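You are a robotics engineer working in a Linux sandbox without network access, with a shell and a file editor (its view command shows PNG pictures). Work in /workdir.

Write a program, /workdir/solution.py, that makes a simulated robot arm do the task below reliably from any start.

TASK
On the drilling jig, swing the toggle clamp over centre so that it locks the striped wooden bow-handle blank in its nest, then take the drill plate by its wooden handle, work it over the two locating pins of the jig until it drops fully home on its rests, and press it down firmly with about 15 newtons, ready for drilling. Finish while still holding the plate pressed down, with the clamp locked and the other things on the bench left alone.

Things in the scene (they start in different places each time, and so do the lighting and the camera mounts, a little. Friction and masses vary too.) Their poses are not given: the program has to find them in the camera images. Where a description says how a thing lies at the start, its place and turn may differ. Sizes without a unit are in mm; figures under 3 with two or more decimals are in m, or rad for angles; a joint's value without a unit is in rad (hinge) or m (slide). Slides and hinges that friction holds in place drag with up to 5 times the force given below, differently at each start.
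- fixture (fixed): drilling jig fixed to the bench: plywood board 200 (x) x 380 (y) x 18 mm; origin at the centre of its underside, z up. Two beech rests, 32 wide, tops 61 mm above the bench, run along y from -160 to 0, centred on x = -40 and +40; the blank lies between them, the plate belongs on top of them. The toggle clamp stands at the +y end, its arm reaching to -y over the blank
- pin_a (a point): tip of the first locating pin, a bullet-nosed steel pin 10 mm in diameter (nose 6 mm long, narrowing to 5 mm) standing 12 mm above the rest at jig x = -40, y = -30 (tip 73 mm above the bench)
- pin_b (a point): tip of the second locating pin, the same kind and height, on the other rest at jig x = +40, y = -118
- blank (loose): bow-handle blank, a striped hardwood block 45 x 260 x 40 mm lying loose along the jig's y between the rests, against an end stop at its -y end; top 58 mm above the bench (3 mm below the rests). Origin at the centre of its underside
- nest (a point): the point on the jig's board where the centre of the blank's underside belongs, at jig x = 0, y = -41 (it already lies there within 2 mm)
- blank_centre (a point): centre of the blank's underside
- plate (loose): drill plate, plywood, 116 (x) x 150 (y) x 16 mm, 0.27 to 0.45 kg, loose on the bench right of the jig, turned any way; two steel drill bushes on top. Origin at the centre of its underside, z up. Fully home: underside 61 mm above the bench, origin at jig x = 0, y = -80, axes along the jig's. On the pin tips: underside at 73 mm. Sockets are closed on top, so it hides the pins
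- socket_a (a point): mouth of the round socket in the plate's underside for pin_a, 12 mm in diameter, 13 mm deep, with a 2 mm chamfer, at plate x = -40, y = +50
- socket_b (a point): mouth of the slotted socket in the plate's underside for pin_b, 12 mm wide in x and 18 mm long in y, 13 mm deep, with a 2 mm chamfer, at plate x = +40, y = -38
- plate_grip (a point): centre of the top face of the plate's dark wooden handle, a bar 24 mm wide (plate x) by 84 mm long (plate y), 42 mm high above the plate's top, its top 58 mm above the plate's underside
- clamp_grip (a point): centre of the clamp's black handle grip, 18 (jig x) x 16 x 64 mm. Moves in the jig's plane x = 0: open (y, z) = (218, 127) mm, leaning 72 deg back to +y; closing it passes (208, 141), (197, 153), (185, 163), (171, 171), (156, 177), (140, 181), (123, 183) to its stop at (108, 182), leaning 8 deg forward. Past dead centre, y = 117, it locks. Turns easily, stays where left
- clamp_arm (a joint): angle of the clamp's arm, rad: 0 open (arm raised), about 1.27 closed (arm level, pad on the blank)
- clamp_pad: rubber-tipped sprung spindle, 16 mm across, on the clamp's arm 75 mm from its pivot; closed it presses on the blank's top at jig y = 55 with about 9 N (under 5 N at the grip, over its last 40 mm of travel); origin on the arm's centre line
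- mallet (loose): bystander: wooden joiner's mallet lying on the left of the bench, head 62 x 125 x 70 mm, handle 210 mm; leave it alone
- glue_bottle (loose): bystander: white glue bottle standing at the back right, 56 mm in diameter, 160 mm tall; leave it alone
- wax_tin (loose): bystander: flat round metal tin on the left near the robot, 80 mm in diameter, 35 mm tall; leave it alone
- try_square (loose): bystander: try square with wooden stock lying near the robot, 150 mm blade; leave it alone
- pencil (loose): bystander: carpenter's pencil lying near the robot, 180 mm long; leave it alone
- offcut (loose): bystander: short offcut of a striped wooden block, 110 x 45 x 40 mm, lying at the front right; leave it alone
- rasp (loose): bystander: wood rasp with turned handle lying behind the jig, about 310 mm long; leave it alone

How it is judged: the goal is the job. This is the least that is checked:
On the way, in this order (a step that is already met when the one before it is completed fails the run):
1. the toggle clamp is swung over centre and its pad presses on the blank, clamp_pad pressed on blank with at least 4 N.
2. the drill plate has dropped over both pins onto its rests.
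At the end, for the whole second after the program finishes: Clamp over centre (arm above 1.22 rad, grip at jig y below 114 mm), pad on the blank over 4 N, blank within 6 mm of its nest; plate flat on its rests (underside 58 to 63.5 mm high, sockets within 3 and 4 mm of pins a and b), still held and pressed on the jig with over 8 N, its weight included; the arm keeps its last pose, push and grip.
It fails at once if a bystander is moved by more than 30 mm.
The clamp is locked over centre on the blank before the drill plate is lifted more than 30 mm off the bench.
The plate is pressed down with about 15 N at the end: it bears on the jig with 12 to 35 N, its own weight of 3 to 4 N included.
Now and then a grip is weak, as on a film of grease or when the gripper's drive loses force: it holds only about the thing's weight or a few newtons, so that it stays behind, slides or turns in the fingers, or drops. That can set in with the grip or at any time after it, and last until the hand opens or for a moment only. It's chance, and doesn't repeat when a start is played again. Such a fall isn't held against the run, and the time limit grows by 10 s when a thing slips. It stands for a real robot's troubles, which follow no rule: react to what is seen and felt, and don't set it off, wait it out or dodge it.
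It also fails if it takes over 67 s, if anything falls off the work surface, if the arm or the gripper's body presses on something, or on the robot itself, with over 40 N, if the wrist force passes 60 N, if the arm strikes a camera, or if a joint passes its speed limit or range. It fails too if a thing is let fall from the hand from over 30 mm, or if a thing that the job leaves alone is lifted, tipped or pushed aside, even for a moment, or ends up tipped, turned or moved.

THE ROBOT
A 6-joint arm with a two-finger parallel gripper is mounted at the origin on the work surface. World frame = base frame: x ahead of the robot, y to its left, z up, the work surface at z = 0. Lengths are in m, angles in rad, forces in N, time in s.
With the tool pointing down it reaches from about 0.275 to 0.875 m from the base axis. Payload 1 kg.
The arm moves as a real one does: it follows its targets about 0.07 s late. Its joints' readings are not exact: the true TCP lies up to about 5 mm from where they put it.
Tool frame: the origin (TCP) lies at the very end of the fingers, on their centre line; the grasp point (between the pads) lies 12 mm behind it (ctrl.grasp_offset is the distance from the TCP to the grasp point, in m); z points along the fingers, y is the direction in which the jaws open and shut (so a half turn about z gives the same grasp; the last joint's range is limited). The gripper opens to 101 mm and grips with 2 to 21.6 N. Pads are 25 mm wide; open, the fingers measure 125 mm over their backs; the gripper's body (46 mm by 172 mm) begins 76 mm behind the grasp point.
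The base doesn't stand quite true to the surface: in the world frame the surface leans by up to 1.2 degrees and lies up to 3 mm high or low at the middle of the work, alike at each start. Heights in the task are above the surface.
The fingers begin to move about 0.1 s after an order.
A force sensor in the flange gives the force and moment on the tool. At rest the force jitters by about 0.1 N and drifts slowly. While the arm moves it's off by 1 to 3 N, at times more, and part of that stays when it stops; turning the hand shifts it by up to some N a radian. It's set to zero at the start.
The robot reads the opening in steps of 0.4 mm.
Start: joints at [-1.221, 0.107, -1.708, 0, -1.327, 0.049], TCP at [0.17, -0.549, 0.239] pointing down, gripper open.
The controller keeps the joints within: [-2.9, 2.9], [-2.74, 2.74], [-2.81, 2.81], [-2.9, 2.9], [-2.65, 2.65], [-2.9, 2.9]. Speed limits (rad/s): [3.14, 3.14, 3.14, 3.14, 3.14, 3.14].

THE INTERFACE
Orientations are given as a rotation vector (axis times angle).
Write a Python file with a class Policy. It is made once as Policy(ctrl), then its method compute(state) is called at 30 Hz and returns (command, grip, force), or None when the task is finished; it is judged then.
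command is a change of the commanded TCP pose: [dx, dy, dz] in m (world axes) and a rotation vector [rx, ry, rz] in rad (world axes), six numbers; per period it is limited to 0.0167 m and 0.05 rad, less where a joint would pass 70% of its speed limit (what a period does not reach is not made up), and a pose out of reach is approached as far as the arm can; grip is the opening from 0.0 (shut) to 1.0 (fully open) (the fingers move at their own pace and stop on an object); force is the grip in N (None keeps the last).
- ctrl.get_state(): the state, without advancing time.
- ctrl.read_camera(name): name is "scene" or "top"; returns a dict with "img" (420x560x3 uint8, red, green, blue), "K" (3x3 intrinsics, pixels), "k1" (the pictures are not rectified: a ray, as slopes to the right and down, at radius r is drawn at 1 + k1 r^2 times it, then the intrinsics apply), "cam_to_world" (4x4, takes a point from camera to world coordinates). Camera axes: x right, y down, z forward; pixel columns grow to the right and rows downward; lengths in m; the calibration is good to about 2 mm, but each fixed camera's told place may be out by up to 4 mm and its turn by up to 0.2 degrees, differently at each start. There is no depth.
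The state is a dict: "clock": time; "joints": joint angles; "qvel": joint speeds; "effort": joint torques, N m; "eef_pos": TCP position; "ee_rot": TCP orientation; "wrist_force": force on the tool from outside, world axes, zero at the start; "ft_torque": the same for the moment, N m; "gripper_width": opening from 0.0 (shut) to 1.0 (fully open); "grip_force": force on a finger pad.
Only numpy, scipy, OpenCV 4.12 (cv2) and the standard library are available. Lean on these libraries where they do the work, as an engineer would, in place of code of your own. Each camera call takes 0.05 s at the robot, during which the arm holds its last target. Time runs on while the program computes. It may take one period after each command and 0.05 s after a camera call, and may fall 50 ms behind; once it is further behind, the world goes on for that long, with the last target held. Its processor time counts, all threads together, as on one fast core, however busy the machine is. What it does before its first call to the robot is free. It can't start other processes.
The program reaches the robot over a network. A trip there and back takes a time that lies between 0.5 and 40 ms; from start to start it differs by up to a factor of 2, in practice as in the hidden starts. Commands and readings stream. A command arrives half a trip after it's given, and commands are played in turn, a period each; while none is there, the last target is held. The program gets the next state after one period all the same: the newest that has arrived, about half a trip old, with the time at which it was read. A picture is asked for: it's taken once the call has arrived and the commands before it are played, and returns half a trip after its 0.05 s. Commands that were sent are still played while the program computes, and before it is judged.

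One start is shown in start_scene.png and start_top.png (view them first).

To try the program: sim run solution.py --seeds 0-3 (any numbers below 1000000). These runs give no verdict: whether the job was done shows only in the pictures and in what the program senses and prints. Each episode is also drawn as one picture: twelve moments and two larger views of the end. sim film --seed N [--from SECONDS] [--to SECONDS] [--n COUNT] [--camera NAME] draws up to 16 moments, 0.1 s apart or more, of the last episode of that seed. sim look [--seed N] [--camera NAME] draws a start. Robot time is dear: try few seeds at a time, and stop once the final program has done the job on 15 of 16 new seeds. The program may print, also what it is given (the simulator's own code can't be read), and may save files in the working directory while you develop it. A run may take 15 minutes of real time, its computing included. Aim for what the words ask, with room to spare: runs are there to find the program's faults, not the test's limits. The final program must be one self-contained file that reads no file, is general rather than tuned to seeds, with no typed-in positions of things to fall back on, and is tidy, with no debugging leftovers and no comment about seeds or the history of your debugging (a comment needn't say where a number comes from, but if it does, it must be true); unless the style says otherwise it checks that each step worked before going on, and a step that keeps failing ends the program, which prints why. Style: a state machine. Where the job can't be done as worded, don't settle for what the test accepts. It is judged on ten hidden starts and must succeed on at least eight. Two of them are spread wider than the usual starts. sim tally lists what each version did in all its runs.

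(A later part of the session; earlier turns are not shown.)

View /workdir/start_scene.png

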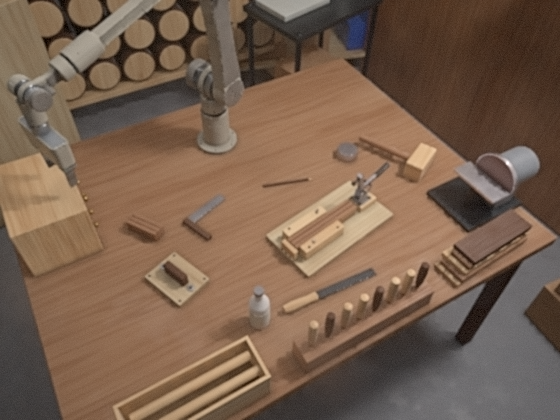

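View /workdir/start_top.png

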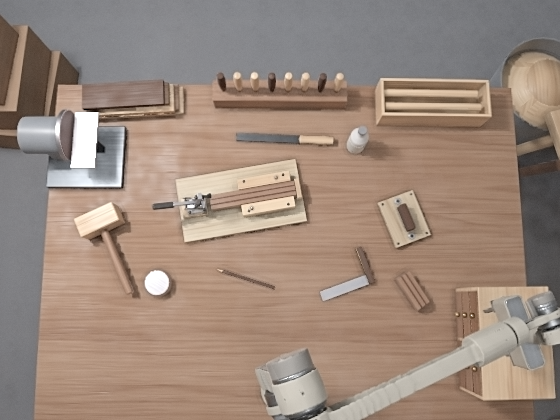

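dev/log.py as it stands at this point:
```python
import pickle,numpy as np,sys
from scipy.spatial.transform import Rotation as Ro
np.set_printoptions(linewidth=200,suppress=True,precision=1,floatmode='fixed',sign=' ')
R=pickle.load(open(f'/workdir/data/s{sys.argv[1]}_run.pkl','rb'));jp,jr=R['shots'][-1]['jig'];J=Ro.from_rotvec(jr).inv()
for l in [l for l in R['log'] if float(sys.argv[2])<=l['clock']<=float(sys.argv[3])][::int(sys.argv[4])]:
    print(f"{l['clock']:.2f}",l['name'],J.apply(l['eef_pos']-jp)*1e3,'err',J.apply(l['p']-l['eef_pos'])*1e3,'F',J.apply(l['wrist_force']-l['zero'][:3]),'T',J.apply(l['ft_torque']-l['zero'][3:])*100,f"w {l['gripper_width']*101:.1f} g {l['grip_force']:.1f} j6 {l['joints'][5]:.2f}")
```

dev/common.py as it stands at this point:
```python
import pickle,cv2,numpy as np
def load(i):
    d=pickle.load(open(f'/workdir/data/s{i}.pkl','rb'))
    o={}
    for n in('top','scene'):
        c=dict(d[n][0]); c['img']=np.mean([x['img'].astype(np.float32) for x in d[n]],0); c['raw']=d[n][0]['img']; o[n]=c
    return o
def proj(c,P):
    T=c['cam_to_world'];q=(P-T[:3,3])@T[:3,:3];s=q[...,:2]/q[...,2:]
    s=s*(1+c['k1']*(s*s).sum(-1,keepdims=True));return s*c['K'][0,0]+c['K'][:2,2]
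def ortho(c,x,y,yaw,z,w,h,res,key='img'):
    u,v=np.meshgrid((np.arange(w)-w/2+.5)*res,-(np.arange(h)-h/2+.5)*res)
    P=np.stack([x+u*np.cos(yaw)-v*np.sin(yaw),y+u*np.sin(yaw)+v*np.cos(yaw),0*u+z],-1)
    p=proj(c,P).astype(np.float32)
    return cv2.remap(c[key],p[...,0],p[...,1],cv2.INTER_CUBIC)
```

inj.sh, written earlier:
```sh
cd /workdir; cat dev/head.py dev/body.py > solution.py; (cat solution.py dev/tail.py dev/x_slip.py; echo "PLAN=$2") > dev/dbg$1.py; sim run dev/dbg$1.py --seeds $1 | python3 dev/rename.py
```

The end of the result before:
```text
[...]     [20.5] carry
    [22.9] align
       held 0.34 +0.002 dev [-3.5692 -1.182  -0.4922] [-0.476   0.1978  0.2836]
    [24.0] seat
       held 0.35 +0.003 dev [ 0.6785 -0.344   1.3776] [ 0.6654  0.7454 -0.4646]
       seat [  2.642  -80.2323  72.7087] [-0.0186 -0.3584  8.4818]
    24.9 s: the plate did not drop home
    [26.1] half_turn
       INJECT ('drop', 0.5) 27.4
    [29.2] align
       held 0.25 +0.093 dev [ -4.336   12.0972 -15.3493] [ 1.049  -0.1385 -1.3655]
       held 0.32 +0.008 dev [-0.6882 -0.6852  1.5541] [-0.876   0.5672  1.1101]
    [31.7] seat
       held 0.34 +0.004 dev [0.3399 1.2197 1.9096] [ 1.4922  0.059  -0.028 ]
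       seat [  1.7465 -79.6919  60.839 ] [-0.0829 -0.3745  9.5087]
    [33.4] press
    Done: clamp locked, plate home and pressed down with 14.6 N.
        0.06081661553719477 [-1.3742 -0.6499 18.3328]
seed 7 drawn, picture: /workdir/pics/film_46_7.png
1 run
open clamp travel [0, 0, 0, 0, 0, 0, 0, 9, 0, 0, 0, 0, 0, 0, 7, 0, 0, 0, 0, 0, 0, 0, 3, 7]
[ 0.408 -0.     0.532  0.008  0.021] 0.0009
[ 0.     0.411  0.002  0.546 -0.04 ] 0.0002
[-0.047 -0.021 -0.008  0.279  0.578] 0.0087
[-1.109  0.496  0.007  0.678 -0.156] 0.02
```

```bash
cd /workdir; python3 dev/log.py 16 20.9 23.8 3 | cut -c1-135; bash dev/inj.sh 15 "[('swing_clamp',.9,'drop',.5),('lift',.55,'drop',.04),('press',.3,'drive',99)]"; bash dev/inj.sh 21 "[('carry',_y(-.265),'drop',.7)]"; sim film --seed 21 --from 20 --to 42 --n 16
```

View /workdir/pics/film_45_16.png

```text
20.93 carry [ -39.5 -197.5  102.5] err [10.0 31.4 -1.4] F [-0.1 -0.1 -3.9] T [ 1.6  2.0  1.8] w 23.9 g 21.5 j6 -1.85
21.02 carry [ -31.5 -174.0  102.6] err [10.1 31.4 -1.4] F [-0.8 -0.1 -3.8] T [ 1.9  3.5 -0.2] w 23.9 g 21.5 j6 -1.81
21.12 carry [ -23.9 -150.5  102.6] err [10.2 30.8 -1.5] F [-0.8  0.1 -1.1] T [ 1.7  4.9  1.1] w 25.1 g 0.0 j6 -1.77
21.23 carry [ -19.4 -127.4  102.5] err [12.4 26.7 -1.4] F [-4.8  1.2 -1.5] T [  6.4  55.0   1.9] w 26.6 g 1.2 j6 -1.74
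21.32 carry [ -19.0 -108.4  101.0] err [ 16.3  20.6   0.2] F [-9.9 -6.3  1.8] T [-105.5  174.9    3.4] w 26.9 g 4.0 j6 -1.71
21.43 carry [-16.6 -96.8 100.5] err [ 16.1  15.4   0.7] F [-11.9  -6.7   2.8] T [-133.4  205.9   -3.5] w 26.9 g 6.4 j6 -1.69
21.52 carry [-14.4 -92.9 102.5] err [14.4 12.9 -1.4] F [-13.1 -12.7   6.0] T [-238.8  262.8   -8.3] w 26.9 g 10.4 j6 -1.67
21.62 align [-13.9 -92.0 103.0] err [13.9 12.0 -1.9] F [-13.3 -12.6   6.6] T [-261.0  276.6   -9.3] w 26.9 g 10.5 j6 -1.67
21.73 align [-14.3 -91.9 102.8] err [14.3 11.9 -1.7] F [-13.3 -12.6   6.6] T [-261.8  285.0   -8.5] w 26.2 g 21.0 j6 -1.67
22.28 set_down [-14.3 -91.9 102.8] err [14.3 11.9 -1.7] F [-13.7 -12.4   6.1] T [-259.2  287.2   -5.7] w 26.2 g 20.9 j6 -1.67
22.38 set_down [-14.3 -91.9 102.8] err [14.3 11.9 -1.7] F [-13.6 -12.4   6.1] T [-259.7  287.8   -5.8] w 26.2 g 20.9 j6 -1.67
22.48 set_down [-14.3 -91.9 102.8] err [14.3 11.9 -6.7] F [ 0.1 -0.2 -0.1] T [-0.4 -0.1  0.0] w 26.2 g 20.9 j6 -1.67
22.58 set_down [-14.4 -91.9 102.7] err [ 14.4  11.9 -11.6] F [-3.1  0.7  6.5] T [15.7 56.5 -2.7] w 26.2 g 20.8 j6 -1.67
22.68 set_down [-14.7 -92.1 102.2] err [ 13.5  11.1 -10.2] F [-7.0  1.4 14.5] T [ 27.6 133.8 -10.1] w 26.2 g 20.9 j6 -1.66
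22.78 set_down [-16.6 -93.0 100.2] err [12.0  9.2 -5.4] F [-7.1  0.8 13.3] T [ 16.8 137.2 -10.4] w 25.4 g 21.0 j6 -1.66
22.88 set_down [-17.2 -93.3  99.7] err [ 8.7  6.3 -1.8] F [-3.3  2.6  6.4] T [54.3 58.9 -4.2] w 25.1 g 20.9 j6 -1.67
22.98 set_down [-17.6 -93.6  99.5] err [ 5.3  3.4  1.4] F [ 2.6  5.5 -1.4] T [ 95.3 -51.4   0.9] w 25.1 g 21.0 j6 -1.68
23.08 set_down [-18.3 -94.0  99.6] err [ 4.0  2.2  2.9] F [ 7.7  7.3 -8.7] T [ 148.4 -167.5    3.7] w 25.1 g 20.7 j6 -1.69
23.18 set_down [-18.9 -92.8 101.7] err [ 4.5  0.9  0.9] F [ 9.3 10.4 -9.3] T [ 222.8 -199.7    1.9] w 24.7 g 21.0 j6 -1.69
23.28 set_down [-18.9 -92.6 102.4] err [ 4.5  0.7  0.3] F [ 8.7 10.8 -7.0] T [ 227.4 -184.8   -0.1] w 24.7 g 21.1 j6 -1.69
23.38 set_down [-13.3 -91.5 103.8] err [-1.0 -0.5 -1.2] F [12.8 12.1 -7.0] T [ 261.5 -261.5    6.3] w 32.5 g 0.8 j6 -1.70
23.48 set_down [-11.7 -91.6 105.4] err [-2.7 -0.3 -2.8] F [10.9 12.8 -5.7] T [ 262.4 -269.9    7.8] w 46.0 g 0.0 j6 -1.70
23.58 set_down [-10.4 -91.8 105.7] err [-4.0 -0.1 -3.1] F [13.3 12.2 -6.0] T [ 260.1 -288.7    8.0] w 59.8 g 0.0 j6 -1.70
23.68 find_plate [-11.2 -91.6 105.2] err [-3.2 -0.3 -1.6] F [13.5 12.6 -5.9] T [ 262.9 -286.5    8.7] w 63.6 g 0.0 j6 -1.70
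23.78 find_plate [-12.0 -91.8 104.7] err [-2.4 -0.1  5.7] F [13.1 12.8 -6.1] T [ 259.9 -287.9    8.4] w 63.9 g 0.0 j6 -1.70
seed 15: ran (58.21 s, 0.97 s of it while the program computed)
  peaks (forces smoothed over 0.04 s; joint_speed as a share of its limit): {'wrist_N': 16.31, 'joint_speed': 0.33}
  printed:
    [1.0] pinch_clamp
    [7.5] swing_clamp
       INJECT ('drop', 0.5) 8.4
       swing False -61.80471982724389 [  7.5469 172.9802 161.2078]
    [9.1] check_clamp
       clamp [  0.     144.7862 180.0071]
    10.5 s: the clamp is not locked
    [10.5] pinch_clamp
    [13.8] swing_clamp
       swing True 17.8619468394228 [  4.4962 106.2159 170.4787]
    [15.9] check_clamp
       clamp [  0.     111.0207 182.3161]
    [17.2] reach_plate
    [21.5] grip_plate
       touch -0.2327187356397399 gap 0.17356176814613267
    [23.9] lift
       INJECT ('drop', 0.04) 24.5
    24.8 s: the plate slipped out of the fingers
    [24.8] find_plate
       fallen 0.566230944544077 (array([ 150.8252, -373.7791,   -0.1965]), np.float64(0.41983157063450366))
    [28.8] reach_plate
    [33.6] grip_plate
       touch -0.27236714680275304 gap 0.12475330666910159
    [36.1] lift
       weight [ 0.5806  0.4854 -3.5707] 21.539211583614126
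       held 0.41 +0.001 dev [-1.9862 -0.7185  0.0684] [0.1403 0.8059 0.0604]
    [37.5] carry
    [39.7] align
       held 0.35 +0.003 dev [-4.2091 -1.8153 -0.403 ] [0.5982 0.6991 0.4295]
    [40.8] seat
       held 0.35 +0.003 dev [-0.488   0.5009  0.8114] [0.7668 0.3401 0.8172]
       seat [  0.4115 -79.5226  60.7491] [-2.9626 -0.8169  9.9446]
    [42.4] press
       INJECT ('drive', 99) 42.8
    45.8 s: the plate could not be pressed and held
    [45.8] regrip
    [47.2] grip_plate
       touch -0.16703804067538797 gap 0.4584060282039615
    [49.7] lift
       weight [ 0.0848  0.033  -3.8748] 21.587879061698914
       held 0.34 +0.001 dev [-3.3607 -2.6806  1.0736] [0.5933 0.7958 0.0793]
    [50.5] carry
    [51.4] align
       held 0.34 +0.002 dev [-4.3337 -1.974  -0.1076] [-0.2194  0.605   0.1118]
    [52.4] seat
       held 0.35 +0.003 dev [ 0.1456 -0.2603  0.4055] [-0.4     0.645   0.5541]
       seat [  0.6364 -80.4537  60.3962] [-4.2233 -1.0137  9.8743]
    [54.1] press
    Done: clamp locked, plate home and pressed down with 14.6 N.
        0.060323444546834984 [-1.6748 -0.6152 18.1881]
seed 15 drawn, picture: /workdir/pics/film_47_15.png
1 run
seed 21: ran (37.12 s, 1.97 s of it while the program computed)
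  peaks (forces smoothed over 0.04 s; joint_speed as a share of its limit): {'wrist_N': 16.07, 'joint_speed': 0.5}
  printed:
    [0.9] pinch_clamp
    [6.4] swing_clamp
       swing True 29.19528017275627 [  0.5702  94.9997 176.9807]
    [10.1] check_clamp
       clamp [  0.     111.0207 182.3161]
    [11.4] reach_plate
    [16.4] grip_plate
       touch -0.6772638076344082 gap 0.12590968203340935
    [18.9] lift
       weight [-0.1195 -0.0578 -3.084 ] 21.545490324497223
       held 0.34 +0.004 dev [ 6.7146 -0.1016 -0.6507] [ 0.6226  0.8132 -0.251 ]
    [20.3] carry
       INJECT ('drop', 0.7) 21.8
    [22.6] align
    22.8 s: the plate slipped out of the fingers
    [22.8] find_plate
       fallen 0.2662950973957777 (array([ -65.6796, -117.5747,  -22.7143]), np.float64(29.60088037362456))
    26.6 s: the plate was not found
    [26.6] find_plate
       fallen 0.2477577239274979 (array([ -52.0371, -113.5549,   37.4521]), np.float64(19.142966331127848))
    30.7 s: the plate was not found
    [30.7] find_plate
       fallen 0.26591348089277744 (array([ -64.3716, -117.4887,  -29.4503]), np.float64(29.88142992260328))
    Giving up: the plate was not found, 3 times.
seed 21 drawn, picture: /workdir/pics/film_48_21.png
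1 run
picture: /workdir/pics/part_0_21.png
```

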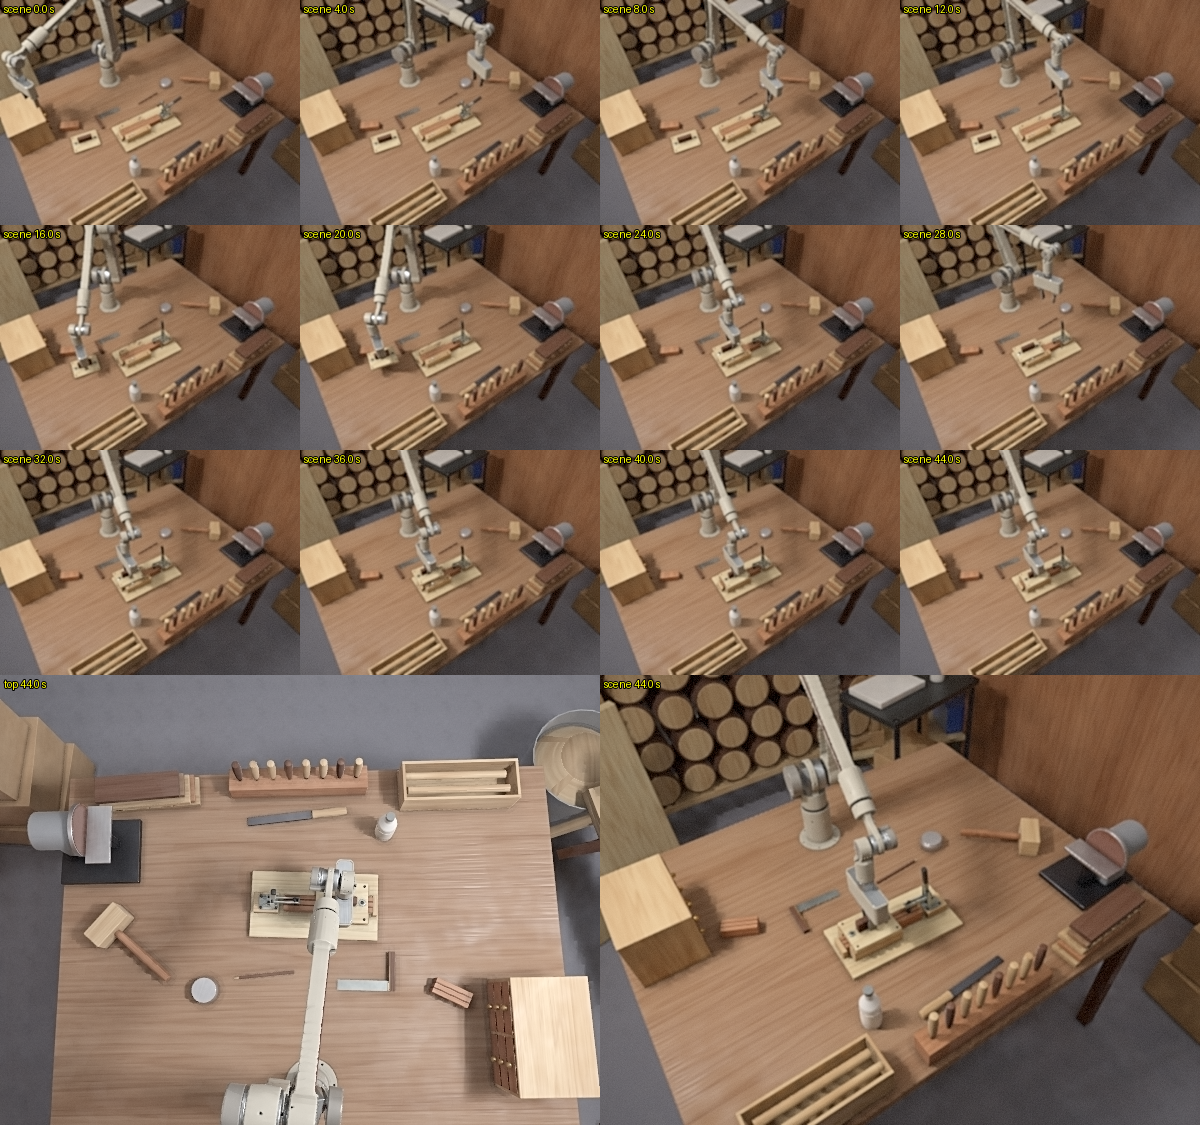

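```bash
cd /workdir; python3 - <<'E'
import sys;sys.path.insert(0,'dev')
from common import *
R=pickle.load(open('data/s21_run.pkl','rb'));sh=[s for s in R['shots'] if s['state']=='find_plate'][0];r=[]
for n in('top','scene'):
    c=sh[n][0];im=np.mean([x['img'] for x in sh[n]],0).astype(np.uint8);x,y=proj(c,sh['jig'][0]+[0,-.2,.04])
    r.append(cv2.resize(cv2.getRectSubPix(im,(160,130),(x,y)),None,fx=5,fy=5,interpolation=cv2.INTER_CUBIC))
cv2.imwrite('pics/y.png',np.hstack(r)[...,::-1])
E
python3 dev/log.py 21 21.6 23 2 | cut -c1-135
```

View /workdir/pics/y.png

```text
21.62 carry [ -42.6 -296.4  103.3] err [ 4.9 31.2 -2.2] F [-0.7 -0.5 -2.8] T [ 1.6  0.5 -1.2] w 23.9 g 21.5 j6 0.80
21.68 carry [ -39.3 -280.3  103.4] err [ 4.9 31.2 -2.2] F [-0.8 -0.3 -2.4] T [ 1.9  0.6 -0.8] w 23.9 g 21.5 j6 0.86
21.75 carry [ -35.9 -264.1  103.4] err [ 4.9 31.1 -2.3] F [ 0.3  0.4 -2.5] T [ 1.8  1.4 -2.5] w 23.9 g 21.5 j6 0.92
21.82 carry [ -32.7 -248.0  103.5] err [ 4.8 31.1 -2.3] F [ 0.4 -0.6 -3.7] T [ 2.9  1.1 -1.8] w 23.9 g 21.5 j6 0.98
21.88 carry [ -29.4 -231.9  103.5] err [ 4.8 31.1 -2.4] F [ 0.8  0.0 -3.0] T [ 0.8  1.3 -1.7] w 23.9 g 21.5 j6 1.04
21.95 carry [ -25.3 -216.1  104.8] err [ 4.0 31.4 -3.7] F [ 1.1 -0.9 -1.4] T [ 1.0  1.7 -2.5] w 25.8 g 0.0 j6 1.10
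22.02 carry [ -24.5 -202.9  105.9] err [ 6.5 34.3 -4.8] F [-4.7 -6.0  1.8] T [-72.6  75.2  -4.2] w 26.6 g 1.5 j6 1.16
22.08 carry [ -19.0 -186.3  105.5] err [ 4.3 33.8 -4.4] F [-0.3 -3.1  0.5] T [-36.1  24.4   3.0] w 26.9 g 0.7 j6 1.22
22.15 carry [ -14.9 -167.3  106.4] err [ 3.4 31.0 -5.3] F [ 0.0 -1.0  0.3] T [-3.5 15.3 -2.1] w 26.9 g 0.9 j6 1.28
22.22 carry [ -11.7 -151.9  106.1] err [ 3.4 31.1 -4.9] F [-0.1 -1.5 -0.5] T [-3.3 -1.7 -1.7] w 26.9 g 0.0 j6 1.34
22.28 carry [  -8.7 -135.5  105.7] err [ 3.2 28.4 -4.5] F [ 1.3  0.0 -0.4] T [ 0.2  1.3 -3.0] w 26.9 g 0.0 j6 1.40
22.35 carry [  -5.4 -119.5  105.8] err [ 2.2 23.4 -4.7] F [ 1.5  0.2 -0.9] T [ 5.4 -0.3 -3.3] w 26.9 g 0.0 j6 1.45
22.42 carry [  -2.5 -105.9  106.0] err [ 0.9 17.8 -4.9] F [ 1.5  0.0  0.1] T [ 4.8 -0.3 -3.7] w 26.9 g 0.0 j6 1.50
22.48 carry [ -0.4 -94.8 105.9] err [-0.2 11.8 -4.8] F [ 1.6 -0.8 -0.1] T [ 7.0  1.0 -4.4] w 26.9 g 0.0 j6 1.54
22.55 carry [  1.1 -86.8 105.8] err [-1.2  6.3 -4.7] F [ 0.7 -0.9  0.2] T [ 6.9  0.1 -3.1] w 26.9 g 0.0 j6 1.57
22.62 carry [  2.1 -82.0 105.7] err [-2.1  2.0 -4.6] F [ 0.5  0.2  0.3] T [ 6.0 -1.2 -2.4] w 26.9 g 0.0 j6 1.59
22.68 align [  2.4 -80.0 105.3] err [-2.4 -0.0 -4.2] F [ 1.0 -1.0 -0.2] T [ 5.6 -0.5 -2.9] w 22.1 g 0.0 j6 1.60
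22.75 align [  1.8 -80.1 104.3] err [-1.8  0.1 -3.2] F [ 0.5 -1.1 -0.0] T [ 3.7  0.5 -3.3] w 13.5 g 0.0 j6 1.60
22.82 find_plate [  1.5 -80.3 103.4] err [-1.5  0.3 -2.3] F [ 0.9 -1.1  0.1] T [ 1.4 -0.1 -3.4] w 4.5 g 0.0 j6 1.60
22.88 find_plate [  1.6 -80.0 103.2] err [-1.6 -0.0 -2.1] F [ 0.9 -0.6  0.2] T [ 3.2  0.5 -3.9] w 1.1 g 0.0 j6 1.60
22.95 find_plate [  1.5 -80.2 103.0] err [-1.5  0.2 -1.9] F [ 0.7 -1.0  0.2] T [ 1.7 -0.2 -3.0] w 2.2 g 0.0 j6 1.60
```

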